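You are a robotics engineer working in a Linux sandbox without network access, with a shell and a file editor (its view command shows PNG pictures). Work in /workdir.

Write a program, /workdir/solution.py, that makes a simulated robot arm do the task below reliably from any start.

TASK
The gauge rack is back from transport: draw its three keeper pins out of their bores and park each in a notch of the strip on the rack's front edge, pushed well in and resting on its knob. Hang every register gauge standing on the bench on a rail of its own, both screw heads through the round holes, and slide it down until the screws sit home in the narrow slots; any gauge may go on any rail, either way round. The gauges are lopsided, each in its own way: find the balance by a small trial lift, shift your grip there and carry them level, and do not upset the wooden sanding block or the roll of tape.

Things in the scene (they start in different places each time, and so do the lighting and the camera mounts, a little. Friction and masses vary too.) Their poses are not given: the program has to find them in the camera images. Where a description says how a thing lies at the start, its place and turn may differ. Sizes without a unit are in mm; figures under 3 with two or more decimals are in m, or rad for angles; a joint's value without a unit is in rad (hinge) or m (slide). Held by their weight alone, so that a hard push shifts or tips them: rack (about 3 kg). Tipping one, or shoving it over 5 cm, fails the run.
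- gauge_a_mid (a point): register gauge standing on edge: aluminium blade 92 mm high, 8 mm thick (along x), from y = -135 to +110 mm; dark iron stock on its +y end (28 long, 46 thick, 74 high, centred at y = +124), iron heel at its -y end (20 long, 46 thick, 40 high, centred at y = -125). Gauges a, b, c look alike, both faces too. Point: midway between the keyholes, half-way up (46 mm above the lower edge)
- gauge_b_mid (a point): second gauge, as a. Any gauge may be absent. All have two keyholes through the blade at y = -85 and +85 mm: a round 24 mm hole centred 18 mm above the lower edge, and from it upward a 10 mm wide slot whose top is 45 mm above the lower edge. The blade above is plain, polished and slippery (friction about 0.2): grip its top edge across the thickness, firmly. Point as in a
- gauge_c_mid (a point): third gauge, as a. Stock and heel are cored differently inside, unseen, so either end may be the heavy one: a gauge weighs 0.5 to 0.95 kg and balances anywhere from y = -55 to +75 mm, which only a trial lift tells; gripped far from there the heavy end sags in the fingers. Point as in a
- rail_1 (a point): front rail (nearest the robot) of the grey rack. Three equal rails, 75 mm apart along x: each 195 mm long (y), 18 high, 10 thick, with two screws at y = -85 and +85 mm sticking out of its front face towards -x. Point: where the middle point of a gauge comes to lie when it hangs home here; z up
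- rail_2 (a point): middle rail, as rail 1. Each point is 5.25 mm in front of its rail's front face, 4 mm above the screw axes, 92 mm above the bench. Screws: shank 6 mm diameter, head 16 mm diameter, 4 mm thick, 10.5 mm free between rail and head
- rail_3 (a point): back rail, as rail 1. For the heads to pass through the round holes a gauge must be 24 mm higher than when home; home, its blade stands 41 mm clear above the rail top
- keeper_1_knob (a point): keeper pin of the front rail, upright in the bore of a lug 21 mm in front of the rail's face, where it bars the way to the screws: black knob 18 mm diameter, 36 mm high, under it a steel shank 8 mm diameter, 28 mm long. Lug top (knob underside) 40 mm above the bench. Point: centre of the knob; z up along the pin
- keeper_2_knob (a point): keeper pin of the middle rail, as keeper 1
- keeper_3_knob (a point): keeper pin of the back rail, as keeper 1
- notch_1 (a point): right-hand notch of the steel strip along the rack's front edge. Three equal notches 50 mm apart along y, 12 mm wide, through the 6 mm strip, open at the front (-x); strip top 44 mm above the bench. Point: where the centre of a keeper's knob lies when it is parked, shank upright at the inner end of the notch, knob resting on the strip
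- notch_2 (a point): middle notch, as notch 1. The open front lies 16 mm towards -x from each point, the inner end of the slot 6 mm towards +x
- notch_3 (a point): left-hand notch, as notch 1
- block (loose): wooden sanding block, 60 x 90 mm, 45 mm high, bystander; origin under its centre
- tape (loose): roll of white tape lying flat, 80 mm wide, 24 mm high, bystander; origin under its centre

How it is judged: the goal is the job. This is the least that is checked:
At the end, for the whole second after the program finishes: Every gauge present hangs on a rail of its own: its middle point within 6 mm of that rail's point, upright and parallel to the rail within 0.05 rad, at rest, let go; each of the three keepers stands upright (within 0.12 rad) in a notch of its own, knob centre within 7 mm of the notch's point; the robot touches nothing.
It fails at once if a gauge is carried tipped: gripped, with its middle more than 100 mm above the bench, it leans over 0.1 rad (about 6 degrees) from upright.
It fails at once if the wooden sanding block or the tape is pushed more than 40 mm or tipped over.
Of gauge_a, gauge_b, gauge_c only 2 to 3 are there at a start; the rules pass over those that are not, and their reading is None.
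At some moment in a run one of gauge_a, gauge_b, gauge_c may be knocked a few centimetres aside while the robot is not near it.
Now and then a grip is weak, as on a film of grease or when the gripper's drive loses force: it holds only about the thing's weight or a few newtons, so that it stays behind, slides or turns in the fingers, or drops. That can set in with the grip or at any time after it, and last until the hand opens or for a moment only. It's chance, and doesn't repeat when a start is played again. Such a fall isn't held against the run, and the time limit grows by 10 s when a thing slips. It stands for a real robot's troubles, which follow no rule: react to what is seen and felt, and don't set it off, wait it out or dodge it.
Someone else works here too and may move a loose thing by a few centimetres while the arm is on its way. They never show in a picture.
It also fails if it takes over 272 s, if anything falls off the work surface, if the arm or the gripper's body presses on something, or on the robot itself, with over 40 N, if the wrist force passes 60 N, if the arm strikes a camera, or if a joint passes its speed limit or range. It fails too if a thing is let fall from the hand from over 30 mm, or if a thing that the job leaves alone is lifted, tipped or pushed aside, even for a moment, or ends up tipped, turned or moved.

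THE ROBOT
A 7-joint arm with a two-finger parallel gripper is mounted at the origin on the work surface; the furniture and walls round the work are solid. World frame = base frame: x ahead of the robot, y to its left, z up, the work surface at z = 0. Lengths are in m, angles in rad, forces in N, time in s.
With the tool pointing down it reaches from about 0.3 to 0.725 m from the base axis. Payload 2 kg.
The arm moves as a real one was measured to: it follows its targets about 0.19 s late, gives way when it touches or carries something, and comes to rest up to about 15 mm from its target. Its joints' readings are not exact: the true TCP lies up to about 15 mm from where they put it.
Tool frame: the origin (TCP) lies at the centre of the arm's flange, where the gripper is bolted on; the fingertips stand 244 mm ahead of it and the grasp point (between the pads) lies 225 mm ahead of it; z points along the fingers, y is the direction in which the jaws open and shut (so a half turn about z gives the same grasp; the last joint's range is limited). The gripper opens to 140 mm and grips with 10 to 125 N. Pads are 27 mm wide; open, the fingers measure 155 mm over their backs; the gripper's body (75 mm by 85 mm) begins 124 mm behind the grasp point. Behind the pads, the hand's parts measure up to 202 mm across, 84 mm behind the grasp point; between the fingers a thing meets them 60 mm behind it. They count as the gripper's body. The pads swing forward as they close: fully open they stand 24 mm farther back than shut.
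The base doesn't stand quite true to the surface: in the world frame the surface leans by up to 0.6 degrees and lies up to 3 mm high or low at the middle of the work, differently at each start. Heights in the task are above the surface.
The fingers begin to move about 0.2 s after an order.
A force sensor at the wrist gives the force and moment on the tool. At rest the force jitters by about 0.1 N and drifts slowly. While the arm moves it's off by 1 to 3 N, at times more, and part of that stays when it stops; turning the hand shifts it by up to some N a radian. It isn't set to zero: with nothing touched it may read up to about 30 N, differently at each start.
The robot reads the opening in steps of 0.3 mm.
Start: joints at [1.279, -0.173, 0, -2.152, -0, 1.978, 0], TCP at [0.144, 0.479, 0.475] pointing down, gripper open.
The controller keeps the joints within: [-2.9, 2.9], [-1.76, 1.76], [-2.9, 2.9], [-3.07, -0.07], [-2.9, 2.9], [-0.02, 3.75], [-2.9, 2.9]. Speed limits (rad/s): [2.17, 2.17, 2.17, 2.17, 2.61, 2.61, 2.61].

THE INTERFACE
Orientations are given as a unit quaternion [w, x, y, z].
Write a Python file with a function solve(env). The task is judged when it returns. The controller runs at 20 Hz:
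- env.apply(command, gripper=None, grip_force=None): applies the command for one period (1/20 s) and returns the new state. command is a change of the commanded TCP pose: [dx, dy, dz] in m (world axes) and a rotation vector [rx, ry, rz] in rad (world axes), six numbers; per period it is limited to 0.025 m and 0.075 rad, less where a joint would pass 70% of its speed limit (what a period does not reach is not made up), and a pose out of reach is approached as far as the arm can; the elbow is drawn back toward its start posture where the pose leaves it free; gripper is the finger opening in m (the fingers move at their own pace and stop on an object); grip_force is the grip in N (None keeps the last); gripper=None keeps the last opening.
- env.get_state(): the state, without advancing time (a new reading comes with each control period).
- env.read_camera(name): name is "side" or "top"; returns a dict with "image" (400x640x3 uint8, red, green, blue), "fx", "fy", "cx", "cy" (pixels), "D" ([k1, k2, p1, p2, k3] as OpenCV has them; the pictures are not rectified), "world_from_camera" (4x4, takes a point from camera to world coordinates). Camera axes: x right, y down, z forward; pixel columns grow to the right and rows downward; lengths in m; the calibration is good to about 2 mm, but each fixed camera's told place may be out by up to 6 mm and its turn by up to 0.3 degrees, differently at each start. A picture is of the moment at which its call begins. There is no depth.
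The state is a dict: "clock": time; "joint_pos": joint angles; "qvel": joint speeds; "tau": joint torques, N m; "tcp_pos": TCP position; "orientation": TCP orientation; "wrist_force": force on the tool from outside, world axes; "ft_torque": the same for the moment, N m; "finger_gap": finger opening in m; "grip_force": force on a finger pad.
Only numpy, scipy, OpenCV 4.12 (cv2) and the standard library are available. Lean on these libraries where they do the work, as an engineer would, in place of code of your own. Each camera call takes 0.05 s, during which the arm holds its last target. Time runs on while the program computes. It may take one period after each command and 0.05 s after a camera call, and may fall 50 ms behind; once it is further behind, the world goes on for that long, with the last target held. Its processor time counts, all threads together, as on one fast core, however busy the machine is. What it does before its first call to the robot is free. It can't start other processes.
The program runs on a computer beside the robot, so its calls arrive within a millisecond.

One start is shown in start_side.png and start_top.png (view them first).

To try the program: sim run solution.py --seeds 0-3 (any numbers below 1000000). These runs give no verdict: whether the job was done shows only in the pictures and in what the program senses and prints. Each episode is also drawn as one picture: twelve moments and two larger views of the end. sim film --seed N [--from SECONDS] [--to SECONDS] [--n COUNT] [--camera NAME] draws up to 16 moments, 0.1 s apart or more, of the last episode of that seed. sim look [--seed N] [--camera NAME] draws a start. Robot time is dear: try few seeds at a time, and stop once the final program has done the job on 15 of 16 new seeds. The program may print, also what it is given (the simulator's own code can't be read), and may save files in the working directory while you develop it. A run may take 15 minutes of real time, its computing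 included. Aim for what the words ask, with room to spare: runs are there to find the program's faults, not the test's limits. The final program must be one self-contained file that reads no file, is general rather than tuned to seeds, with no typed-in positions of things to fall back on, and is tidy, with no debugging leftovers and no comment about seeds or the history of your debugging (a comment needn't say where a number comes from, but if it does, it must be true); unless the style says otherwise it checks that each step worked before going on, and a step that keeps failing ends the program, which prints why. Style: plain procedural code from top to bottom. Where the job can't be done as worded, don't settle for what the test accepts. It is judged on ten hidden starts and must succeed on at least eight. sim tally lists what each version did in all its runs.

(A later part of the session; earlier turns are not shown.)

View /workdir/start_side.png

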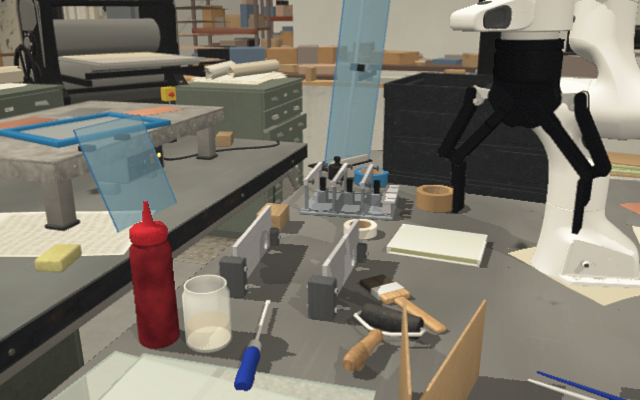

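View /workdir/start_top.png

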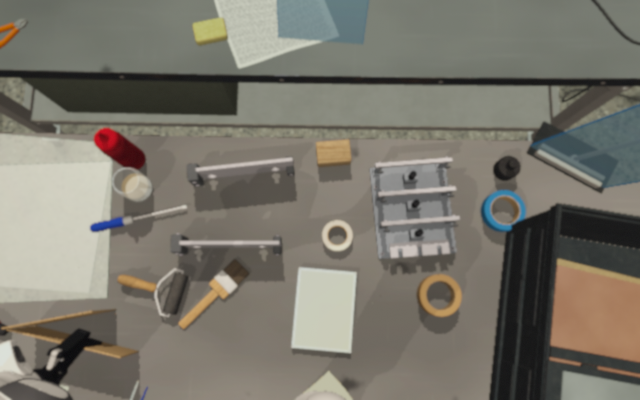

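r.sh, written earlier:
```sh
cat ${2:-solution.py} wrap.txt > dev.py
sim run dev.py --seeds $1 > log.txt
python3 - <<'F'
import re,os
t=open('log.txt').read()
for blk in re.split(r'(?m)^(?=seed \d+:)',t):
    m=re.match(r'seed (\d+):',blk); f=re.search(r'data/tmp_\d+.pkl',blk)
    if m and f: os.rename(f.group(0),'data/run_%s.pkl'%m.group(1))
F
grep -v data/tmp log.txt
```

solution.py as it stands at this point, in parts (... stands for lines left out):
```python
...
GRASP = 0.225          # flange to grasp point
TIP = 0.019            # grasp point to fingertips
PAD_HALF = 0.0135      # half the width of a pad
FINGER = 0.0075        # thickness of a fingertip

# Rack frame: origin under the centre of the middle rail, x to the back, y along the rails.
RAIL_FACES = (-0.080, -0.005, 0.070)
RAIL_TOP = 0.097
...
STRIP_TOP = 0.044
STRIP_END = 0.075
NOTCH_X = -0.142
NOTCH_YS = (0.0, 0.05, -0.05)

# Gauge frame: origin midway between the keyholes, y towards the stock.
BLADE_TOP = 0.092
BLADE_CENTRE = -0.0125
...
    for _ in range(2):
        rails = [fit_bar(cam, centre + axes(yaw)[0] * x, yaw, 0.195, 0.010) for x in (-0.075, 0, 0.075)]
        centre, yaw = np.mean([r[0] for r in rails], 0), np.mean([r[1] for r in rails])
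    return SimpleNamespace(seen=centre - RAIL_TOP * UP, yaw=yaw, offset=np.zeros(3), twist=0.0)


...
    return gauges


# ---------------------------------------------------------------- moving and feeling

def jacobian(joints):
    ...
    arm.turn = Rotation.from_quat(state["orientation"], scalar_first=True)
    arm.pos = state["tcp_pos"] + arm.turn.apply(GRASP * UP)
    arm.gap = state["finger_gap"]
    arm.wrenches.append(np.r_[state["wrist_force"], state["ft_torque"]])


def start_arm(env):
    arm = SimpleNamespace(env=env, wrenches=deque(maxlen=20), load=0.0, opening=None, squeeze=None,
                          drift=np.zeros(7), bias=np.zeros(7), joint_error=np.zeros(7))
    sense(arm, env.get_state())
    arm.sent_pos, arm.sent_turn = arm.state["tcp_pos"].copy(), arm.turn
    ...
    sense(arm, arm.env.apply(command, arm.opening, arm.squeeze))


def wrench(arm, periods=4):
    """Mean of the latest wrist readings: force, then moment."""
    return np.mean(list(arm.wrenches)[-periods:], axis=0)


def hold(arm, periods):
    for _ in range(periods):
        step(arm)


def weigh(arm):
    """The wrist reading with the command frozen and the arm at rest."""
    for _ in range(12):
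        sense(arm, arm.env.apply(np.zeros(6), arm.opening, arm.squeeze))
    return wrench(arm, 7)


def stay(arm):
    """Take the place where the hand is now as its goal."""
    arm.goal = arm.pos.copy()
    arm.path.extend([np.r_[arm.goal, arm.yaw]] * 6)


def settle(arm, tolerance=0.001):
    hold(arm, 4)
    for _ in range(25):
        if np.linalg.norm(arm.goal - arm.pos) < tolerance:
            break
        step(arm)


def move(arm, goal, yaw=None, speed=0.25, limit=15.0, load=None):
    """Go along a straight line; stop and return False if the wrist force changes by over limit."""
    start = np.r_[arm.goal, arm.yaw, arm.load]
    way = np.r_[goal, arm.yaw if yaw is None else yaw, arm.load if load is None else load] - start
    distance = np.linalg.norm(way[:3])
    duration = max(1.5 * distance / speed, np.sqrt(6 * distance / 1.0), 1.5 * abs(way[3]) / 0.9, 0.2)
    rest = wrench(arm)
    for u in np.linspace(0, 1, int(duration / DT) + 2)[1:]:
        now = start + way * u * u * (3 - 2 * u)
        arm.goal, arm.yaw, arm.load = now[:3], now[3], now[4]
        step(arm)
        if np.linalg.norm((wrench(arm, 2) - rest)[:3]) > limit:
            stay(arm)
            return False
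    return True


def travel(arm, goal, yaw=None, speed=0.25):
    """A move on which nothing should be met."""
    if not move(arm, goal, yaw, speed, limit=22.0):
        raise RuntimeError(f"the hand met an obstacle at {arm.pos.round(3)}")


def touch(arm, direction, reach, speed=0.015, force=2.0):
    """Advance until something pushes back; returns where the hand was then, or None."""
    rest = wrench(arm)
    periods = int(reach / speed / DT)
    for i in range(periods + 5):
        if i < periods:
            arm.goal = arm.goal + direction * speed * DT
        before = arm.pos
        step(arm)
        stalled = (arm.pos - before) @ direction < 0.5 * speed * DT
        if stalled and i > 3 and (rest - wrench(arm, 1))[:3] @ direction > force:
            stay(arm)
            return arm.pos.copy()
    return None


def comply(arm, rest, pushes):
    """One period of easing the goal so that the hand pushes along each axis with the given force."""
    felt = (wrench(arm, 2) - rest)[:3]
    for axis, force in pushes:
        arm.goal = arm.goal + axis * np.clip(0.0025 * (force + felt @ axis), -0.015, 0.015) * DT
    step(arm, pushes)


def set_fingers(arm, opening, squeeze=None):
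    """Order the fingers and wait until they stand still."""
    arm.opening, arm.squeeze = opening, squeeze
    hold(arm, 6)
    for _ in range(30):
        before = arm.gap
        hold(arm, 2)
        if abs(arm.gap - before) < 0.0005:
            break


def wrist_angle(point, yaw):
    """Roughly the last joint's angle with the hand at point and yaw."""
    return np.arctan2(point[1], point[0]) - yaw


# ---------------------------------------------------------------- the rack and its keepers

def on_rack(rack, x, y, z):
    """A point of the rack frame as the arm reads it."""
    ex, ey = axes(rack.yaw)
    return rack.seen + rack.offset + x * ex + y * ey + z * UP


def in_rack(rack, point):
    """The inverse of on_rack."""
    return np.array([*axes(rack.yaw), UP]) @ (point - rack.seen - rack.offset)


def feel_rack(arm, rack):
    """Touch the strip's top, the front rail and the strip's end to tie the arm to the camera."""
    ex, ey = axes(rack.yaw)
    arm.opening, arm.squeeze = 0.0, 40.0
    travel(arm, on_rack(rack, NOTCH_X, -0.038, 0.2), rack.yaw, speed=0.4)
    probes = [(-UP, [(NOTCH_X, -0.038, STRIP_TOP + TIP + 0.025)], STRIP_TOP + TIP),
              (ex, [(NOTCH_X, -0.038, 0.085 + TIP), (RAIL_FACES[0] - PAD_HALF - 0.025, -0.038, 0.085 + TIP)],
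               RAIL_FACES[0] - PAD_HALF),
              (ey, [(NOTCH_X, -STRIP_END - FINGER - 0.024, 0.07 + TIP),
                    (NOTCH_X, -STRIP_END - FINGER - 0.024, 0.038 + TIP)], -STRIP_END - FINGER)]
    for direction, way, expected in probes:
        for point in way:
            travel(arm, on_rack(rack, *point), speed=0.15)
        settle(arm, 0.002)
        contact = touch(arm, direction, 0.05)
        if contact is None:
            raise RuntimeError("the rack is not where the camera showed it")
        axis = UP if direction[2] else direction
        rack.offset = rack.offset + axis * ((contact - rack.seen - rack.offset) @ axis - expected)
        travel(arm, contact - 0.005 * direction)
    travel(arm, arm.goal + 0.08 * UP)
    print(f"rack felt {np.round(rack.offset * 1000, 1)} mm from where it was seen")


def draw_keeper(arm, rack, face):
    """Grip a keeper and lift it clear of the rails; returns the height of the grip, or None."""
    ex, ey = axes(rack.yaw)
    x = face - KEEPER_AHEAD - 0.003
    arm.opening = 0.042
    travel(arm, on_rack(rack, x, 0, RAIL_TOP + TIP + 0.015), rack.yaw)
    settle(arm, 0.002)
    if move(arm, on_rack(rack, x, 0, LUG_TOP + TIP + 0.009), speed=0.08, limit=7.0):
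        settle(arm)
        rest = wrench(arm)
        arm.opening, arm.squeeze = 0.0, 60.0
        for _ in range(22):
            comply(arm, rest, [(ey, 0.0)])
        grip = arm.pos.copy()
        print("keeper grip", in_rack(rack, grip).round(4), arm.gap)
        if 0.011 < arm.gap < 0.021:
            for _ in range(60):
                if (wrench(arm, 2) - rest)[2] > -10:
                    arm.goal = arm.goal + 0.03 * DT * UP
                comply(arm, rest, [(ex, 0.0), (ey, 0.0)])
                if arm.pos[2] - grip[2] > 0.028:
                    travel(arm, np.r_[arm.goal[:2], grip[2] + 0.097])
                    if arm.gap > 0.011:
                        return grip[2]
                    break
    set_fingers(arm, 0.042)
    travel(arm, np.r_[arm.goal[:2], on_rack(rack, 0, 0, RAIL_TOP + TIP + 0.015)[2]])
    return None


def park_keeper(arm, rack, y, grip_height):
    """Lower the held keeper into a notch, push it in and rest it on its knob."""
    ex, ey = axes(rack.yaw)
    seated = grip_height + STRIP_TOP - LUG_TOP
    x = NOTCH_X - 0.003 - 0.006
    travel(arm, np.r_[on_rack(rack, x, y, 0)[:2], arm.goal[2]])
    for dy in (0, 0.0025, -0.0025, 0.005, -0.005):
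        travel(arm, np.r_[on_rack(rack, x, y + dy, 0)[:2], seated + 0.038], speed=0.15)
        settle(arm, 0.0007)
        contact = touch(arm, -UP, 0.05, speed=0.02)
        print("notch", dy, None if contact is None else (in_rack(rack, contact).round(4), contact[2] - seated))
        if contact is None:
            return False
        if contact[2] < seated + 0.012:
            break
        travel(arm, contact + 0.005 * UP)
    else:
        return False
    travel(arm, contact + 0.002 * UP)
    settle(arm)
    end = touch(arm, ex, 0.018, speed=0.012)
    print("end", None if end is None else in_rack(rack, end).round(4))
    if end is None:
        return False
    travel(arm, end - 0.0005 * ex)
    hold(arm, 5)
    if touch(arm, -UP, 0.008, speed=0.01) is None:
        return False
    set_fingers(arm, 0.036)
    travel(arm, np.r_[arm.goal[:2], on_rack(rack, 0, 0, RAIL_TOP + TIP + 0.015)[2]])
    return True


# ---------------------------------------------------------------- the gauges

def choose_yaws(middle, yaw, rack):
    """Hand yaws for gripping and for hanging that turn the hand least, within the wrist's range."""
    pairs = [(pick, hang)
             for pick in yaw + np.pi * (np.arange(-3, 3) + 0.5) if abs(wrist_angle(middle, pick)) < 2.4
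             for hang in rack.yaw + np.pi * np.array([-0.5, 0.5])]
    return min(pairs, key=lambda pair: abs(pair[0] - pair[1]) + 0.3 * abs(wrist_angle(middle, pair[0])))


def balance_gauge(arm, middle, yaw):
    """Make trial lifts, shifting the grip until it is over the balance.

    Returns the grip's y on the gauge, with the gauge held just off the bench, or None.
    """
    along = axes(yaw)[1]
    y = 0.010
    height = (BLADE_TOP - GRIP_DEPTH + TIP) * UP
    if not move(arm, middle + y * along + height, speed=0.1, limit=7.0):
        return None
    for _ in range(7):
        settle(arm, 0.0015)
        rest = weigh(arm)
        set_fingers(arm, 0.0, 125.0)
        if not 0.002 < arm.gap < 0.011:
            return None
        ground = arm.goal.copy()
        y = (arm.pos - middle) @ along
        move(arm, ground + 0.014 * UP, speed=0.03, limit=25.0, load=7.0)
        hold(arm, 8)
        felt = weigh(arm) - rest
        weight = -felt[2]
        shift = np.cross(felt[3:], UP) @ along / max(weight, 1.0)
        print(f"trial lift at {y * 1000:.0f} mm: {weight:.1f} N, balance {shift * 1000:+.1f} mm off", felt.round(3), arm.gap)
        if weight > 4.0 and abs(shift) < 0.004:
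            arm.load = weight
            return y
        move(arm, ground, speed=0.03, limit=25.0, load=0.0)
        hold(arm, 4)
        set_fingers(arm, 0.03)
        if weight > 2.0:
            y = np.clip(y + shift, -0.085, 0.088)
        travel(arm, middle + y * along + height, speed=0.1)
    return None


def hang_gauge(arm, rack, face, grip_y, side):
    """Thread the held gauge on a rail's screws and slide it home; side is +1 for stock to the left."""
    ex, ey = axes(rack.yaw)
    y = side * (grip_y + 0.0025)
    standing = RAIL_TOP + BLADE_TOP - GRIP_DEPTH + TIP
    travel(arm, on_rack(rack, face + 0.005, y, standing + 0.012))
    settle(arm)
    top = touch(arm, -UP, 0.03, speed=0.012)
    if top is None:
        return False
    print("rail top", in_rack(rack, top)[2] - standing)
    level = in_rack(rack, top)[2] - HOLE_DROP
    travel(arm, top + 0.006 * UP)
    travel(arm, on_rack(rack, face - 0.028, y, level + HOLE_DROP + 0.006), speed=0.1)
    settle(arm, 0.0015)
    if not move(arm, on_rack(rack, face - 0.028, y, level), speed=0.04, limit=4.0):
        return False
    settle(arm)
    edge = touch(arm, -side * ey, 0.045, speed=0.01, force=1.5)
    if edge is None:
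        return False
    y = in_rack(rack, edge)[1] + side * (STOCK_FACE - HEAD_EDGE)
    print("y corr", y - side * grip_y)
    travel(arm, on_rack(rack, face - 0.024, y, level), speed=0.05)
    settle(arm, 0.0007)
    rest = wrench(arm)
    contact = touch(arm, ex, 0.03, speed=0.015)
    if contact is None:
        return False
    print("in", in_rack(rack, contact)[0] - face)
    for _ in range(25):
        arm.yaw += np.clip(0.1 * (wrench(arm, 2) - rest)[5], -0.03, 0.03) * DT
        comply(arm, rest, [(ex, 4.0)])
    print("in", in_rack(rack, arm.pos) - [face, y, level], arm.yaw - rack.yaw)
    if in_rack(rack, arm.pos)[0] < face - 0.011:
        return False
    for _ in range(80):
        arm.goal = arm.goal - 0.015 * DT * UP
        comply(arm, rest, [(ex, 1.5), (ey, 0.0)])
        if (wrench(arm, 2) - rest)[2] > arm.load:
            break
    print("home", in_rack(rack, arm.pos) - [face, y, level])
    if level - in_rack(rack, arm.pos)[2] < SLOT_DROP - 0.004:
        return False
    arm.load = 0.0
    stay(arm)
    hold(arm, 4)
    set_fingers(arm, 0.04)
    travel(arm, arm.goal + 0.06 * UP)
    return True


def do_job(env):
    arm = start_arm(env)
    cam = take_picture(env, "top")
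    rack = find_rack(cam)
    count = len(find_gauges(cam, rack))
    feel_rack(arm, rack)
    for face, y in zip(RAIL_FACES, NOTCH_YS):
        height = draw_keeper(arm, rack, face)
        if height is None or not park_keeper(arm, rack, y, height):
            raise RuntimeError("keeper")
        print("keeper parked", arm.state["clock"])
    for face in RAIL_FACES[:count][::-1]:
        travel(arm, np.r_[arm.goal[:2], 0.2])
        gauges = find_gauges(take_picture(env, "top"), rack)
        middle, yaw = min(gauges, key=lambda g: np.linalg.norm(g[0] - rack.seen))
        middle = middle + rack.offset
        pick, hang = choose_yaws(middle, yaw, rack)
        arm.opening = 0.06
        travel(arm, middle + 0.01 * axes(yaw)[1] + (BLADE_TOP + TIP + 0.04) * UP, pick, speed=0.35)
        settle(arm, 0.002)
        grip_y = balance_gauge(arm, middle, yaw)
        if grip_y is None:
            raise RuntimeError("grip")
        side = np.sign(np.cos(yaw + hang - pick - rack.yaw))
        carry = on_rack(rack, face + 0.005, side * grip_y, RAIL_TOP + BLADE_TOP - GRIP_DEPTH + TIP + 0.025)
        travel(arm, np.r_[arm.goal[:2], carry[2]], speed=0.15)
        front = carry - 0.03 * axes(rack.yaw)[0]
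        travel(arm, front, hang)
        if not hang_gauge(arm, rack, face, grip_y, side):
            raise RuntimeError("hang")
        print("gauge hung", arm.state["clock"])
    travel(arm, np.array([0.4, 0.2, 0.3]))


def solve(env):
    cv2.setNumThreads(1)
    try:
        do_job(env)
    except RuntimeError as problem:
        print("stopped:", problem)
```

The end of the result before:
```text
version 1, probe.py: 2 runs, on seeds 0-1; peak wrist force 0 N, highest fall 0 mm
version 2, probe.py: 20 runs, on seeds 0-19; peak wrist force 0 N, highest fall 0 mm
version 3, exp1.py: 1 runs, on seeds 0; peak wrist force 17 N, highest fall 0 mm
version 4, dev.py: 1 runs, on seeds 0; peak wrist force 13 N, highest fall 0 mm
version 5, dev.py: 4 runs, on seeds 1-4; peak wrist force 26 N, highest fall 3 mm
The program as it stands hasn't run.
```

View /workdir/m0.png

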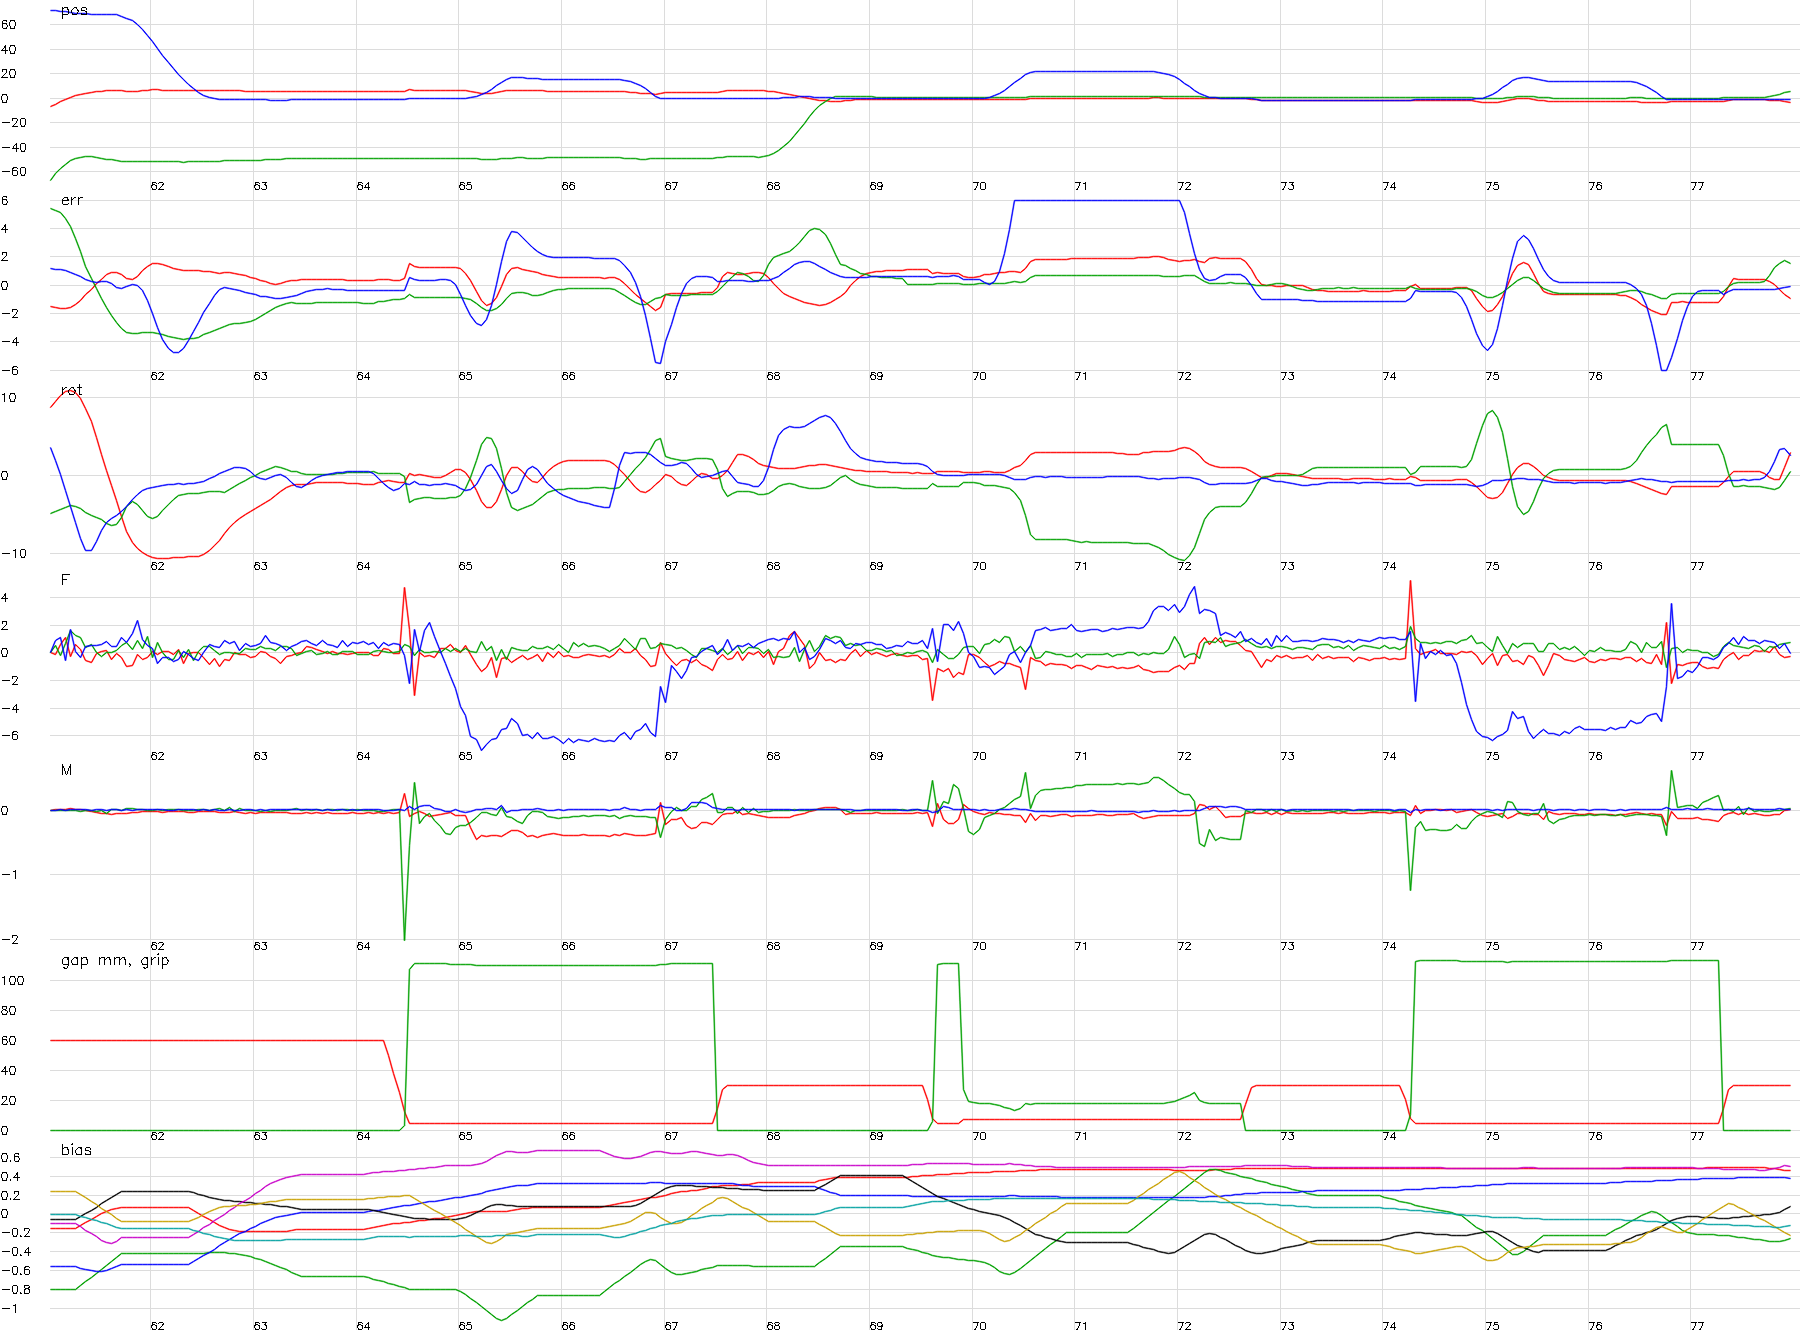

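```bash
cd /workdir; python3 - <<'E'
s=open('solution.py').read()
a=s.index('def wrench(arm')
head=s[:a]
head=head.replace('''    arm.wrenches.append(''','''    arm.weak = arm.weak or (arm.holding and state["grip_force"] < 0.55 * arm.squeeze)
    arm.wrenches.append(''').replace("opening=None, squeeze=None,\n","opening=None, squeeze=None,\n                          holding=False, weak=False, ").replace("weak=False,                           drift","weak=False, drift")
head=head.replace("FINGER = 0.0075        # thickness of a fingertip\n","FINGER = 0.0075        # thickness of a fingertip\nLEVER = 0.33           # wrist moment per newton of side force on the fingertips\n")
head=head.replace("NOTCH_YS = (0.0, 0.05, -0.05)\n","NOTCH_YS = (0.0, 0.05, -0.05)\nOVER_RAILS = RAIL_TOP + TIP + 0.015\n")
head=head.replace('''# ---------------------------------------------------------------- moving and feeling''','''def blade_share(cam, middle, yaw, top):
    """The share of a blade's top edge that shows at this pose."""
    ys = BLADE_CENTRE + np.linspace(-0.115, 0.115, 47)
    left, centre, right = plan_view(cam, middle + top * UP, yaw, np.array([-0.008, 0, 0.008]), ys)
    return np.mean(centre > 1.15 * np.maximum(left, right) + 5)


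# ---------------------------------------------------------------- moving and feeling''')
tail='''def wrench(arm, periods=4):
    """Mean of the latest wrist readings: force, then moment."""
    return np.mean(list(arm.wrenches)[-periods:], axis=0)


def hold(arm, periods):
    for _ in range(periods):
        step(arm)


def weigh(arm):
    """The wrist reading with the command frozen and the arm at rest."""
    for _ in range(10):
        sense(arm, arm.env.apply(np.zeros(6), arm.opening, arm.squeeze))
    return wrench(arm, 7)


def stay(arm):
    """Take the place where the hand is now as its goal."""
    arm.goal = arm.pos.copy()
    arm.path.extend([np.r_[arm.goal, arm.yaw]] * 6)


def settle(arm, tolerance=0.001):
    """Wait for the hand to reach its goal; returns the wrist reading there."""
    hold(arm, 4)
    close = 0
    for _ in range(25):
        step(arm)
        close = close + 1 if np.linalg.norm(arm.goal - arm.pos) < tolerance else 0
        if close >= 4:
            break
    return wrench(arm)


def move(arm, goal, yaw=None, speed=0.25, limit=12.0, load=None, watch_grip=False):
    """Go along a straight line.

    Stops and returns False if the wrist force changes by over limit or a watched grip weakens.
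    """
    start = np.r_[arm.goal, arm.yaw, arm.load]
    way = np.r_[goal, arm.yaw if yaw is None else yaw, arm.load if load is None else load] - start
    distance = np.linalg.norm(way[:3])
    duration = max(1.5 * distance / speed, np.sqrt(6 * distance), 1.5 * abs(way[3]) / 0.9, 0.2)
    rest = wrench(arm)
    for u in np.linspace(0, 1, int(duration / DT) + 2)[1:]:
        now = start + way * u * u * (3 - 2 * u)
        arm.goal, arm.yaw, arm.load = now[:3], now[3], now[4]
        step(arm)
        # Turning the hand shifts the sensor's zero.
        allowed = limit + 4.0 * abs(arm.yaw - start[3])
        if np.linalg.norm((wrench(arm, 2) - rest)[:3]) > allowed or (watch_grip and arm.weak):
            stay(arm)
            return False
    return True


def travel(arm, goal, yaw=None, speed=0.25):
    """A move on which nothing should be met."""
    if not move(arm, goal, yaw, speed, limit=25.0):
        raise RuntimeError(f"the hand met an obstacle at {arm.pos.round(3)}")


def rise(arm, height, speed=0.25):
    travel(arm, np.r_[arm.goal[:2], height], speed=speed)


def touch(arm, rest, direction, reach, speed=0.015):
    """Advance until something stops the hand; returns where the hand is then, or None.

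    A contact is a push against the direction, relative to the reading rest, under which the
    hand stands still although its goal lies ahead.
    """
    end = arm.goal @ direction + reach
    blocked = spare = 0
    while spare < 8:
        if arm.goal @ direction >= end:
            spare += 1
        elif not blocked:
            arm.goal = arm.goal + direction * speed * DT
        before = arm.pos
        step(arm)
        stalled = (arm.pos - before) @ direction < 0.5 * speed * DT
        behind = (arm.goal - arm.pos) @ direction > 0.0015
        pushed = (rest - wrench(arm, 1))[:3] @ direction > (1.0 if blocked else 1.8)
        blocked = blocked + 1 if stalled and behind and pushed else 0
        if blocked == 4:
            arm.goal = arm.goal + direction * ((arm.pos - arm.goal) @ direction)
            arm.path.extend([np.r_[arm.goal, arm.yaw]] * 6)
            return arm.pos.copy()
    return None


def comply(arm, rest, pushes):
    """One period of easing the goal so that the hand pushes along each axis with the given force."""
    felt = (wrench(arm, 2) - rest)[:3]
    for axis, force in pushes:
        arm.goal = arm.goal + axis * np.clip(0.0025 * (force + felt @ axis), -0.015, 0.015) * DT
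    step(arm, pushes)


def grip(arm, squeeze, thickness, pushes=()):
    """Close the fingers; True if they hold something about that thick (squeezed pads read less)."""
    rest = wrench(arm)
    arm.opening, arm.squeeze = 0.0, squeeze
    for _ in range(16 if pushes else 10):
        comply(arm, rest, pushes)
    arm.holding, arm.weak = thickness - 0.006 < arm.gap < thickness + 0.003, False
    return arm.holding


def release(arm, opening):
    arm.opening, arm.load, arm.holding, arm.weak = opening, 0.0, False, False
    for _ in range(30):
        step(arm)
        if arm.gap > opening - 0.002:
            return
    raise RuntimeError("the fingers do not open")


# ---------------------------------------------------------------- the rack and its keepers

def on_rack(rack, x, y, z):
    """A point of the rack frame as the arm reads it."""
    ex, ey = axes(rack.yaw)
    return rack.seen + rack.offset + x * ex + y * ey + z * UP


def in_rack(rack, point):
    """The inverse of on_rack."""
    return np.array([*axes(rack.yaw), UP]) @ (point - rack.seen - rack.offset)


def feel_rack(arm, rack):
    """Touch the strip's top, the front rail and the strip's end to tie the arm to the camera."""
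    ex, ey = axes(rack.yaw)
    y, beside = -0.038, -STRIP_END - FINGER - 0.024
    probes = [(-UP, 2, STRIP_TOP + TIP, [(NOTCH_X, y, STRIP_TOP + TIP + 0.022)]),
              (ex, 0, RAIL_FACES[0] - PAD_HALF, [(RAIL_FACES[0] - PAD_HALF - 0.025, y, 0.085 + TIP)]),
              (ey, 1, -STRIP_END - FINGER, [(NOTCH_X, beside, 0.06 + TIP), (NOTCH_X, beside, 0.038 + TIP)])]
    arm.opening, arm.squeeze = 0.0, 40.0
    travel(arm, on_rack(rack, NOTCH_X, y, 0.2), rack.yaw, speed=0.4)
    for direction, index, expected, way in probes:
        for point in way:
            travel(arm, on_rack(rack, *point), speed=0.15)
        contact = touch(arm, settle(arm, 0.002), direction, 0.05)
        if contact is None:
            raise RuntimeError("the rack is not where the camera showed it")
        rack.offset = rack.offset + (ex, ey, UP)[index] * (in_rack(rack, contact)[index] - expected)
        travel(arm, contact - 0.006 * direction)
    rise(arm, on_rack(rack, 0, 0, OVER_RAILS)[2])
    print(f"rack felt {np.round(rack.offset * 1000, 1)} mm from where it was seen")


def grip_keeper(arm, rack, x, y, seat):
    """Come down round a knob that rests at height seat, and grip it; True if it is held."""
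    arm.opening = 0.04
    x -= 0.003  # keeps the pads away from the rail
    travel(arm, on_rack(rack, x, y, OVER_RAILS), rack.yaw)
    settle(arm, 0.002)
    if not move(arm, on_rack(rack, x, y, seat + TIP + 0.009), speed=0.08, limit=7.0):
        return False
    settle(arm)
    return grip(arm, 60.0, 0.018, [(axes(rack.yaw)[1], 0.0)])


def draw_keeper(arm, rack):
    """Pull the held keeper out of its bore, giving way sideways; True if it came with a firm grip."""
    rest, start = wrench(arm), arm.pos[2]
    for _ in range(60):
        if (wrench(arm, 2) - rest)[2] > -10:
            arm.goal = arm.goal + 0.03 * DT * UP
        comply(arm, rest, [(axis, 0.0) for axis in axes(rack.yaw)])
        if arm.weak:
            break
        if arm.pos[2] - start > 0.026:
            return True
    move(arm, np.r_[arm.goal[:2], start + 0.002], speed=0.04, limit=6.0)
    return False


def lower_into_notch(arm, rack, y):
    """Carry the held keeper to a notch and lower it until its knob meets the strip."""
    seated = STRIP_TOP + TIP + 0.009
    x = NOTCH_X - 0.008
    rise(arm, on_rack(rack, 0, 0, seated + 0.095)[2])
    travel(arm, on_rack(rack, x, y, seated + 0.095))
    for aside in (0, 0.0025, -0.0025, 0.005, -0.005):
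        travel(arm, on_rack(rack, x, y + aside, seated + 0.036), speed=0.12)
        if arm.gap < 0.01:
            return False
        contact = touch(arm, settle(arm, 0.0008), -UP, 0.05, speed=0.02)
        if contact is None or arm.gap < 0.01:
            return False
        print("notch", aside, in_rack(rack, contact) - [x, y, seated], arm.weak)
        if in_rack(rack, contact)[2] < seated + 0.02:
            return True
        travel(arm, contact + 0.006 * UP)
    return False


def push_keeper_in(arm, rack):
    """Push the held keeper to the inner end of its notch and rest it on its knob."""
    ex = axes(rack.yaw)[0]
    if arm.weak:
        return False
    travel(arm, arm.goal + 0.002 * UP)
    rest = settle(arm)
    end = touch(arm, rest, ex, NOTCH_X + 0.008 - in_rack(rack, arm.goal)[0], speed=0.012)
    if end is None:
        return False
    travel(arm, arm.goal - 0.001 * ex)
    resting = touch(arm, rest, -UP, 0.008, speed=0.012) is not None
    print("end", in_rack(rack, end), resting, arm.weak)
    return resting and not arm.weak and in_rack(rack, end)[0] > NOTCH_X - 0.005


def let_keeper_go(arm, rack):
    release(arm, 0.04)
    rise(arm, on_rack(rack, 0, 0, OVER_RAILS)[2])


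def park_keeper(arm, rack, face, y):
    """Move the keeper of one rail to the notch at y."""
    for _ in range(4):
        if grip_keeper(arm, rack, face - KEEPER_AHEAD, 0.0, LUG_TOP) and draw_keeper(arm, rack):
            if lower_into_notch(arm, rack, y):
                break
        print("the keeper did not come along; gripping again")
        let_keeper_go(arm, rack)
    else:
        raise RuntimeError("a keeper could not be brought from its bore to its notch")
    for _ in range(3):
        parked = arm.holding and push_keeper_in(arm, rack)
        let_keeper_go(arm, rack)
        if parked:
            return
        print("the keeper is not well in; gripping again")
        grip_keeper(arm, rack, NOTCH_X, y, STRIP_TOP)
    raise RuntimeError("a keeper could not be pushed into its notch")


# ---------------------------------------------------------------- the gauges

def on_bench(rack, seen):
    """A point seen on the bench as the arm reads it; the arm's share of the error turns with it."""
    swing = np.arctan2(seen[1], seen[0]) - np.arctan2(rack.seen[1], rack.seen[0])
    return seen + 0.4 * rack.offset + 0.6 * Rotation.from_euler("z", swing).apply(rack.offset)


def choose_yaws(middle, yaw, rack):
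    """Hand yaws for gripping and for hanging that turn the hand least, within the wrist's range."""
    bearing = np.arctan2(middle[1], middle[0])
    pairs = [(pick, hang)
             for pick in yaw + np.pi * (np.arange(-3, 3) + 0.5) if abs(bearing - pick) < 2.4
             for hang in rack.yaw + np.pi * np.array([-0.5, 0.5])]
    return min(pairs, key=lambda pair: abs(pair[0] - pair[1]) + 0.3 * abs(bearing - pair[0]))


def look_for_gauges(arm, rack):
    """Take the arm out of the picture, over the rack's front, and find the standing gauges."""
    rise(arm, max(arm.goal[2], on_rack(rack, 0, 0, 0.19)[2]))
    travel(arm, on_rack(rack, -0.08, -0.28 - rack.seen[1], 0.2), speed=0.4)
    hold(arm, 3)
    return find_gauges(take_picture(arm.env, "top"), rack)


def approach_gauge(arm, rack):
    """Hover over the gauge nearest the rack, looking again if it no longer shows where it stood."""
    previous = None
    for _ in range(4):
        gauges = look_for_gauges(arm, rack)
        if not gauges:
            raise RuntimeError("a gauge is missing: it neither hangs nor stands on the bench")
        seen, yaw = min(gauges, key=lambda pose: np.linalg.norm(pose[0] - rack.seen))
        gauge = SimpleNamespace(middle=on_bench(rack, seen), yaw=yaw, grip_y=0.010)
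        gauge.pick_yaw, gauge.hang_yaw = choose_yaws(gauge.middle, yaw, rack)
        arm.opening = 0.06
        travel(arm, grip_point(gauge) + 0.075 * UP, gauge.pick_yaw, speed=0.35)
        settle(arm, 0.003)
        share = blade_share(take_picture(arm.env, "top"), seen, yaw, BLADE_TOP)
        print("share", share, seen, yaw)
        only_hidden = previous is not None and np.linalg.norm(seen - previous) < 0.005
        if share > 0.2 or only_hidden:
            break
        previous = seen
    return gauge


def grip_point(gauge):
    return gauge.middle + gauge.grip_y * axes(gauge.yaw)[1] + (BLADE_TOP - GRIP_DEPTH + TIP) * UP


def straddle_blade(arm, gauge):
    """Come down over the blade, close slowly until one pad meets it, and centre the hand on it."""
    across = axes(gauge.yaw)[0]
    if not move(arm, grip_point(gauge), speed=0.08, limit=7.0):
        return False
    rest = settle(arm, 0.002)
    while arm.gap > 0.011:
        arm.opening = max(arm.opening - 0.0016, 0.0)
        step(arm)
        push = np.cross(UP, (wrench(arm, 1) - rest)[3:]) @ across / LEVER
        if abs(push) > 0.6:
            aside = np.sign(push) * (arm.gap - 0.007) / 2
            print("aside", aside * across, push)
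            gauge.middle = gauge.middle + across * ((arm.pos - gauge.middle) @ across + aside)
            arm.opening = arm.gap + 0.012
            break
        if arm.opening == 0.0 and arm.state["grip_force"] > 5:
            return False
    return True


def set_down(arm, height):
    """Lower the held gauge until the bench bears it, with the hand at about this height."""
    move(arm, np.r_[arm.goal[:2], height], speed=0.04, limit=arm.load + 5.0, load=0.0)
    hold(arm, 4)
    release(arm, 0.03)


def balance_gauge(arm, gauge):
    """Make trial lifts, shifting the grip to the balance; True with the gauge held just off the bench."""
    along = axes(gauge.yaw)[1]
    for _ in range(6):
        if not move(arm, grip_point(gauge), speed=0.1, limit=7.0):
            return False
        settle(arm, 0.0015)
        rest = weigh(arm)
        if not grip(arm, 125.0, 0.008):
            return False
        ground = arm.goal.copy()
        gauge.grip_y = (arm.pos - gauge.middle) @ along
        move(arm, ground + 0.012 * UP, speed=0.03, limit=20.0, load=7.0, watch_grip=True)
        hold(arm, 7)
        felt = weigh(arm) - rest
        weight = -felt[2]
        lifted = weight > 3.5 and not arm.weak
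        shift = np.cross(felt[3:], UP) @ along / weight if lifted else 0.0
        print(f"trial lift at {gauge.grip_y * 1000:.0f} mm: {weight:.1f} N, balance {shift * 1000:+.0f} mm off", arm.weak, np.cross(felt[3:], UP) / max(weight, 1), arm.yaw)
        if lifted and abs(shift) < 0.005:
            arm.load = weight
            return True
        set_down(arm, ground[2])
        gauge.grip_y = np.clip(gauge.grip_y + shift, -0.1, 0.09)
    return False


def carry_gauge(arm, rack, gauge, face, past_gauges):
    """Carry the gauge level to just above its rail, keeping in line with any that hang already."""
    gauge.side = np.sign(np.cos(gauge.yaw + gauge.hang_yaw - gauge.pick_yaw - rack.yaw))
    y = gauge.side * gauge.grip_y
    z = RAIL_TOP + BLADE_TOP - GRIP_DEPTH + TIP + 0.022
    gauge.route = [(np.r_[arm.goal[:2], on_rack(rack, 0, 0, z)[2]], arm.yaw)]
    if past_gauges:
        gauge.route.append((on_rack(rack, face - 0.01, y + 0.31, z), gauge.hang_yaw))
    gauge.route.append((on_rack(rack, face + 0.005, y, z), gauge.hang_yaw))
    for done, (point, yaw) in enumerate(gauge.route):
        if not move(arm, point, yaw, watch_grip=True):
            del gauge.route[done:]
            return False
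    return True


def lower_before_rail(arm, rack, x, y, level):
    """Lower the gauge in front of the screws, moving aside if stock or heel lands on a head.

    Returns the wrist reading with the gauge hanging free, or None.
    """
    ex = axes(rack.yaw)[0]
    for _ in range(5):
        if not move(arm, on_rack(rack, x, y, level + HOLE_DROP + 0.005), speed=0.1, watch_grip=True):
            return None
        rest = settle(arm, 0.0015)
        bottom = on_rack(rack, x, y, level)[2]
        for _ in range(32):
            arm.goal = np.r_[arm.goal[:2], max(arm.goal[2] - 0.03 * DT, bottom)]
            step(arm)
            felt = wrench(arm, 2) - rest
            if felt[2] > 3.5 or abs(felt[3:] @ ex) > 0.35:
                break
        else:
            return rest
        print("landed", felt, in_rack(rack, arm.pos))
        stay(arm)
        rise(arm, bottom + HOLE_DROP + 0.005)
        y += 0.016 * np.sign(felt[3:] @ ex)
    return None


def thread_gauge(arm, rack, gauge, face):
    """Find the screws by touch and press the round holes over their heads.

    Returns the wrist reading with the gauge hanging free, or None.
    """
    ex, ey = axes(rack.yaw)
    standing = RAIL_TOP + BLADE_TOP - GRIP_DEPTH + TIP
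    travel(arm, arm.goal - 0.010 * UP)
    top = touch(arm, settle(arm, 0.0015), -UP, 0.024, speed=0.012)
    if top is None or arm.weak or in_rack(rack, top)[2] > standing + 0.012:
        return None
    print("rail top", in_rack(rack, top)[2] - standing)
    level = in_rack(rack, top)[2] - HOLE_DROP
    travel(arm, top + 0.005 * UP)
    # Here the stock clears the rail but reaches past the screw heads.
    rest = lower_before_rail(arm, rack, face - 0.028, gauge.side * gauge.grip_y, level)
    if rest is None:
        return None
    edge = touch(arm, rest, -gauge.side * ey, 0.045, speed=0.012)
    if edge is None or arm.weak:
        return None
    y = in_rack(rack, edge)[1] + gauge.side * (STOCK_FACE - HEAD_EDGE)
    print("y corr", gauge.side * y - gauge.grip_y)
    for aside, higher in ((0, 0), (0, -0.003), (0.004, 0), (-0.004, 0), (0, 0.003)):
        if not move(arm, on_rack(rack, face - 0.024, y + aside, level + higher), speed=0.05, watch_grip=True):
            return None
        rest = settle(arm, 0.0008)
        if touch(arm, rest, ex, 0.03) is None:
            return None
        first = in_rack(rack, arm.pos)[0] - face
        for _ in range(20):
            arm.yaw += np.clip(0.1 * (wrench(arm, 2) - rest)[5], -0.03, 0.03) * DT
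            comply(arm, rest, [(ex, 3.5)])
        print("in", first, in_rack(rack, arm.pos) - [face, y, level], arm.yaw - gauge.hang_yaw)
        if in_rack(rack, arm.pos)[0] > face - 0.010:
            gauge.level = level
            return rest
        arm.yaw = gauge.hang_yaw
    return None


def slide_home(arm, rack, gauge, rest):
    """Slide the threaded gauge down until the screws bear it; True if it went the whole slot."""
    ex, ey = axes(rack.yaw)
    for _ in range(90):
        arm.goal = arm.goal - 0.015 * DT * UP
        comply(arm, rest, [(ex, 1.5), (ey, 0.0)])
        drop = gauge.level - in_rack(rack, arm.pos)[2]
        if (wrench(arm, 2) - rest)[2] > arm.load or drop > SLOT_DROP + 0.005:
            break
    stay(arm)
    print("home", drop, arm.weak)
    return drop > SLOT_DROP - 0.003


def take_back(arm, rack, gauge, face):
    """Return a gauge that could not be hung to where it stood, the way it came."""
    ex = axes(rack.yaw)[0]
    x, _, z = in_rack(rack, arm.pos)
    if gauge.route and x > face - 0.024 and z < RAIL_TOP + BLADE_TOP - GRIP_DEPTH + TIP - 0.012:
        if gauge.level is not None:
            rise(arm, on_rack(rack, 0, 0, gauge.level)[2], speed=0.03)
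        travel(arm, arm.goal + (face - 0.028 - x) * ex, speed=0.04)
    if gauge.route:
        rise(arm, gauge.route[0][0][2], speed=0.1)
    for point, yaw in gauge.route[::-1]:
        if arm.gap > 0.002:
            travel(arm, point, yaw)
    if arm.gap > 0.002:
        ground = grip_point(gauge)[2]
        rise(arm, min(ground + 0.032, arm.goal[2]), speed=0.15)
        touch(arm, settle(arm, 0.003), -UP, 0.045, speed=0.025)
    release(arm, 0.04)


def hang_gauge(arm, rack, face, past_gauges):
    """Hang the nearest standing gauge on the rail with this face."""
    for _ in range(4):
        gauge = approach_gauge(arm, rack)
        gauge.level = None
        if not (straddle_blade(arm, gauge) and balance_gauge(arm, gauge)):
            print("no good grip on the gauge; looking again")
            release(arm, 0.05)
            continue
        if carry_gauge(arm, rack, gauge, face, past_gauges):
            rest = thread_gauge(arm, rack, gauge, face)
            if rest is not None and slide_home(arm, rack, gauge, rest):
                release(arm, 0.04)
                return
        print("the gauge slipped or would not go on; starting afresh", arm.weak, arm.gap, in_rack(rack, arm.pos))
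        take_back(arm, rack, gauge, face)
    raise RuntimeError("a gauge could not be hung")


# ---------------------------------------------------------------- the job

def do_job(env):
    arm = start_arm(env)
    cam = take_picture(env, "top")
    rack = find_rack(cam)
    count = len(find_gauges(cam, rack))
    feel_rack(arm, rack)
    for face, y in zip(RAIL_FACES, NOTCH_YS):
        park_keeper(arm, rack, face, y)
        print("keeper parked")
    # Back to front, so that no hanging gauge is in the way of the next.
    for done, face in enumerate(RAIL_FACES[:count][::-1]):
        hang_gauge(arm, rack, face, done > 0)
        print("gauge hung")
    rise(arm, on_rack(rack, 0, 0, 0.2)[2])
    travel(arm, on_rack(rack, -0.12, 0.4, 0.25), speed=0.4)


def solve(env):
    cv2.setNumThreads(1)
    try:
        do_job(env)
    except RuntimeError as problem:
        print("stopped:", problem)
'''
open('solution.py','w').write(head+tail)
E
sed -i 's/, offset=np.zeros(3), twist=0.0)/, offset=np.zeros(3))/' solution.py; grep -n -A4 "def start_arm" solution.py; bash r.sh 1,2,4,6
```

```text
222:def start_arm(env):
223-    arm = SimpleNamespace(env=env, wrenches=deque(maxlen=20), load=0.0, opening=None, squeeze=None,
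224-                          holding=False, weak=False, drift=np.zeros(7), bias=np.zeros(7), joint_error=np.zeros(7))
225-    sense(arm, env.get_state())
226-    arm.sent_pos, arm.sent_turn = arm.state["tcp_pos"].copy(), arm.turn
seed 1: ran (195.33 s, 0.73 s of it while the program computed)
  peaks (forces smoothed over 0.04 s; joint_speed as a share of its limit): {'wrist_N': 17.94, 'joint_speed': 0.51}; upsets: ['gauge_b knocked at 40.0 s']
  printed:
    15.6 rack felt [  6.8 -16.    3.2] mm from where it was seen
    19.5 the keeper did not come along; gripping again
    29.2 notch 0 [ 0.0007 -0.0007  0.0006] False
    32.1 end [-0.1399 -0.0003  0.0738] True False
    33.1 keeper parked
    42.9 notch 0 [ 0.0009 -0.0008  0.0009] False
    45.8 end [-0.1405  0.0499  0.0738] True False
    46.7 keeper parked
    58.1 notch 0 [ 0.0012 -0.0008  0.0013] False
    60.6 end [-0.1431 -0.0493  0.0743] True False
    61.6 keeper parked
    65.5 share 0.0851063829787234 [0.5778 0.1306 0.    ] 0.8260242865547254
    70.3 share 0.10638297872340426 [0.5778 0.1306 0.    ] 0.8260241479122535
    77.0 trial lift at 10 mm: 8.5 N, balance +12 mm off False [ 0.0073  0.0253 -0.    ] -0.744772178882643
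    81.2 trial lift at 21 mm: 7.3 N, balance +14 mm off False [-0.011   0.0088  0.    ] -0.744772178882643
    85.3 trial lift at 35 mm: 7.3 N, balance +2 mm off False [-0.0019  0.001   0.    ] -0.744772178882643
    91.9 rail top 0.0005644448269609414
    97.6 y corr -0.007064599637714636
    102.1 in -0.0015502348690989848 [-0.0021 -0.0006 -0.0019] -0.010643301957530715
    104.4 home 0.024479768328487167 False
    104.7 gauge hung
    109.2 share 0.0 [0.3756 0.1657 0.    ] 4.3571817760190745
    114.2 share 0.0 [0.3757 0.1657 0.    ] 4.357040239664121
    120.9 trial lift at 10 mm: 5.0 N, balance -20 mm off False [-0.0153  0.0157  0.    ] -0.35534874072056866
    125.1 trial lift at -10 mm: 6.4 N, balance -37 mm off False [-0.0347  0.0141  0.    ] -0.35534874072056866
    129.1 trial lift at -48 mm: 1.3 N, balance +0 mm off True [-0.0187  0.0787  0.    ] -0.35534874072056866
    132.9 trial lift at -48 mm: 6.3 N, balance -0 mm off False [ 0.0003  0.001  -0.    ] -0.35534874072056866
    139.9 rail top 6.987035180516799e-05
    144.9 y corr 0.00272698554688202
    149.8 in -0.0020396054724954333 [-0.0021 -0.0002 -0.001 ] -0.009066734925628595
    152.0 home 0.024754235402272756 False
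    152.3 gauge hung
    157.0 share 0.5531914893617021 [0.5684 0.2675 0.    ] 4.411163811798045
    163.7 trial lift at 10 mm: 7.7 N, balance +58 mm off False [ 0.0626  0.005  -0.    ] -0.3012251685866447
    168.5 trial lift at 69 mm: 7.1 N, balance -28 mm off False [-0.0261  0.0114  0.    ] -0.3012251685866447
    173.0 trial lift at 41 mm: 7.7 N, balance +1 mm off False [ 0.0015  0.0011 -0.    ] -0.3012251685866447
    179.9 rail top 0.0028619049733943913
    184.8 y corr 0.003812212122508596
    188.9 in -0.004005064834083208 [-0.0041 -0.0003 -0.0011] -0.00856559297048487
    191.1 home 0.024588144029833475 False
    191.5 gauge hung
seed 2: ran (169.63 s, 0.58 s of it while the program computed)
  peaks (forces smoothed over 0.04 s; joint_speed as a share of its limit): {'wrist_N': 16.28, 'joint_speed': 0.45}; upsets: ['gauge_c knocked at 53.3 s', 'gauge_a was moved 19 mm at 61.0 s']
  printed:
    15.6 rack felt [-0.8 -9.4 -0.1] mm from where it was seen
    25.0 notch 0 [ 0.0011 -0.0001 -0.0005] False
    27.7 end [-0.1418 -0.0004  0.0718] True False
    28.6 keeper parked
    38.5 notch 0 [ 0.0009 -0.0003  0.0002] False
    41.3 end [-0.1401  0.0505  0.0727] True False
    42.2 keeper parked
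    53.5 notch 0 [ 0.0011 -0.0003 -0.001 ] False
    56.1 end [-0.142  -0.0494  0.0718] True False
    57.1 keeper parked
    63.0 share 0.2765957446808511 [0.6596 0.2051 0.    ] 3.283282388165341
    69.7 trial lift at 10 mm: 7.8 N, balance -56 mm off False [-0.04    0.0511  0.    ] 1.7124860613704445
    74.5 trial lift at -46 mm: 6.8 N, balance +4 mm off False [-0.0075 -0.0049  0.    ] 1.7124860613704445
    81.6 rail top -0.002457058509184429
    86.5 y corr 0.0017831392248036787
    90.5 in -0.00182743486338649 [-0.0024 -0.0001 -0.0014] -0.0040658234408024185
    92.7 home 0.024512271749438236 False
    93.1 gauge hung
    97.7 share 0.2553191489361702 [0.5561 0.1985 0.    ] 0.2365266417320788
    104.4 trial lift at 9 mm: 9.4 N, balance +40 mm off False [-0.0213  0.0364  0.    ] 1.8073229685269754
    109.1 trial lift at 50 mm: 7.5 N, balance +1 mm off False [-0.0088 -0.001   0.    ] 1.8073229685269754
    115.3 rail top -0.0017299007853154857
    120.6 y corr -0.00431085842162808
    124.6 in -0.00187832934819208 [-0.0021 -0.0003 -0.0016] -0.002743957263971364
    126.9 home 0.024984741196309085 False
    127.2 gauge hung
    131.7 share 0.40425531914893614 [0.4113 0.2428 0.    ] -0.11798000513102083
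    138.4 trial lift at 10 mm: 7.2 N, balance -5 mm off False [-0.0377 -0.0009  0.    ] 1.4528163216638756
    142.6 trial lift at 5 mm: 7.3 N, balance +6 mm off False [-0.0054  0.0065  0.    ] 1.4528163216638756
    146.7 trial lift at 11 mm: 7.2 N, balance -0 mm off False [-0.0079  0.0005  0.    ] 1.4528163216638756
    153.9 rail top -0.0008128860660737702
    159.4 y corr -0.004066729910457673
    163.3 in -0.002484635879154387 [-0.0027  0.0001 -0.0009] -0.0037812657085052326
    165.5 home 0.02545838451466234 False
    165.9 gauge hung
seed 4: ran (139.37 s, 0.57 s of it while the program computed)
  peaks (forces smoothed over 0.04 s; joint_speed as a share of its limit): {'wrist_N': 18.07, 'joint_speed': 0.43}
  printed:
    15.0 rack felt [  9.6 -10.4   6.3] mm from where it was seen
    24.3 notch 0 [ 0.0011 -0.0001  0.0003] False
    27.1 end [-0.1408 -0.0008  0.0729] True False
    28.0 keeper parked
    37.9 notch 0 [ 0.0011 -0.0003  0.0005] False
    40.7 end [-0.1404  0.0505  0.0729] True False
    41.6 keeper parked
    53.0 notch 0 [ 0.0013 -0.0005  0.0008] False
    55.6 end [-0.1419 -0.0494  0.0736] True False
    56.6 keeper parked
    61.2 share 0.19148936170212766 [0.5382 0.1446 0.    ] 3.0045271110892617
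    65.8 share 0.2127659574468085 [0.5382 0.1446 0.    ] 3.0043541728791383
    72.5 trial lift at 10 mm: 8.2 N, balance +33 mm off False [ 0.0028 -0.0339  0.    ] 1.4335578460842417
    77.0 trial lift at 43 mm: 6.9 N, balance -12 mm off False [-0.0016  0.0125  0.    ] 1.4335578460842417
    81.2 trial lift at 30 mm: 7.0 N, balance +3 mm off False [-0.0026 -0.0028  0.    ] 1.4335578460842417
    86.4 rail top 0.0021316522008709704
    91.1 y corr -0.0005421143979600918
    95.2 in -0.0029867746352545002 [-0.0031 -0.0002 -0.0012] 0.002342990650554544
    97.5 home 0.025009567582480546 False
    97.8 gauge hung
    102.3 share 0.3404255319148936 [0.6375 0.2665 0.    ] 3.349408796377157
    109.0 trial lift at 11 mm: 7.7 N, balance -40 mm off False [-0.0192  0.0366  0.    ] 1.7786124695822605
    113.7 trial lift at -29 mm: 6.0 N, balance -16 mm off False [-0.0095  0.0139  0.    ] 1.7786124695822605
    118.0 trial lift at -45 mm: 6.4 N, balance -0 mm off False [-0.0046 -0.0007  0.    ] 1.7786124695822605
    124.3 rail top 0.0018044986544314967
    129.3 y corr -0.0017863216577377952
    133.2 in -0.0022681362667555383 [-0.0024  0.0001 -0.0011] 0.0023961663951048706
    135.4 home 0.024847170965402204 False
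    135.7 gauge hung
seed 6: ran (147.31 s, 0.56 s of it while the program computed)
  peaks (forces smoothed over 0.04 s; joint_speed as a share of its limit): {'wrist_N': 12.65, 'joint_speed': 0.51}; upsets: ['gauge_a knocked at 19.8 s']
  printed:
    15.4 rack felt [ 1.2 -4.3  4.8] mm from where it was seen
    24.7 notch 0 [ 0.0009 -0.0008  0.0005] False
    27.4 end [-0.1412 -0.0001  0.0734] True False
    28.4 keeper parked
    38.0 notch 0 [ 0.0014 -0.0004  0.0007] False
    40.7 end [-0.1411  0.0493  0.0738] True False
    41.6 keeper parked
    46.0 the keeper did not come along; gripping again
    56.4 notch 0 [ 0.001  -0.0005  0.0012] False
    59.0 end [-0.1428 -0.0492  0.0741] True False
    60.0 keeper parked
    63.7 share 0.0851063829787234 [0.5511 0.0881 0.    ] 2.1696729280866953
    68.1 share 0.0851063829787234 [0.5512 0.0882 0.    ] 2.169900311765589
    74.8 trial lift at 10 mm: 8.3 N, balance +30 mm off False [-0.0126 -0.034   0.    ] 0.5991039849706925
    79.3 trial lift at 39 mm: 6.0 N, balance -38 mm off False [ 0.0272  0.0283 -0.    ] 0.5991039849706925
    84.4 trial lift at 0 mm: 6.1 N, balance +2 mm off False [-0.0068  0.0061  0.    ] 0.5991039849706925
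    89.5 rail top 0.0015021250406210274
    94.6 y corr 0.0021462654488496016
    99.4 in -0.0025944647382456507 [-0.0025  0.0002 -0.0014] -0.009268689501515492
    101.6 home 0.024904321502803445 False
    102.0 gauge hung
    107.0 share 0.8085106382978723 [0.5815 0.3316 0.    ] -1.3259679400701119
    113.7 trial lift at 10 mm: 6.0 N, balance +56 mm off False [ 0.0509  0.0282 -0.    ] 0.24482838672478469
    119.3 trial lift at 67 mm: 7.6 N, balance -16 mm off False [-0.0169 -0.0002  0.    ] 0.24482838672478469
    124.1 trial lift at 51 mm: 8.1 N, balance -1 mm off False [-0.0018  0.0013  0.    ] 0.24482838672478469
    131.4 rail top 0.0041124437541979475
    137.0 y corr -0.0040196124993221866
    140.9 in -0.0016963272996021461 [-0.002  -0.0003 -0.001 ] -0.01044060155570814
    143.3 home 0.027169916224965535 False
    143.6 gauge hung
seed 1 drawn, picture: /workdir/pics/film_32_1.png
seed 2 drawn, picture: /workdir/pics/film_32_2.png
seed 4 drawn, picture: /workdir/pics/film_32_4.png
seed 6 drawn, picture: /workdir/pics/film_32_6.png
4 run
```

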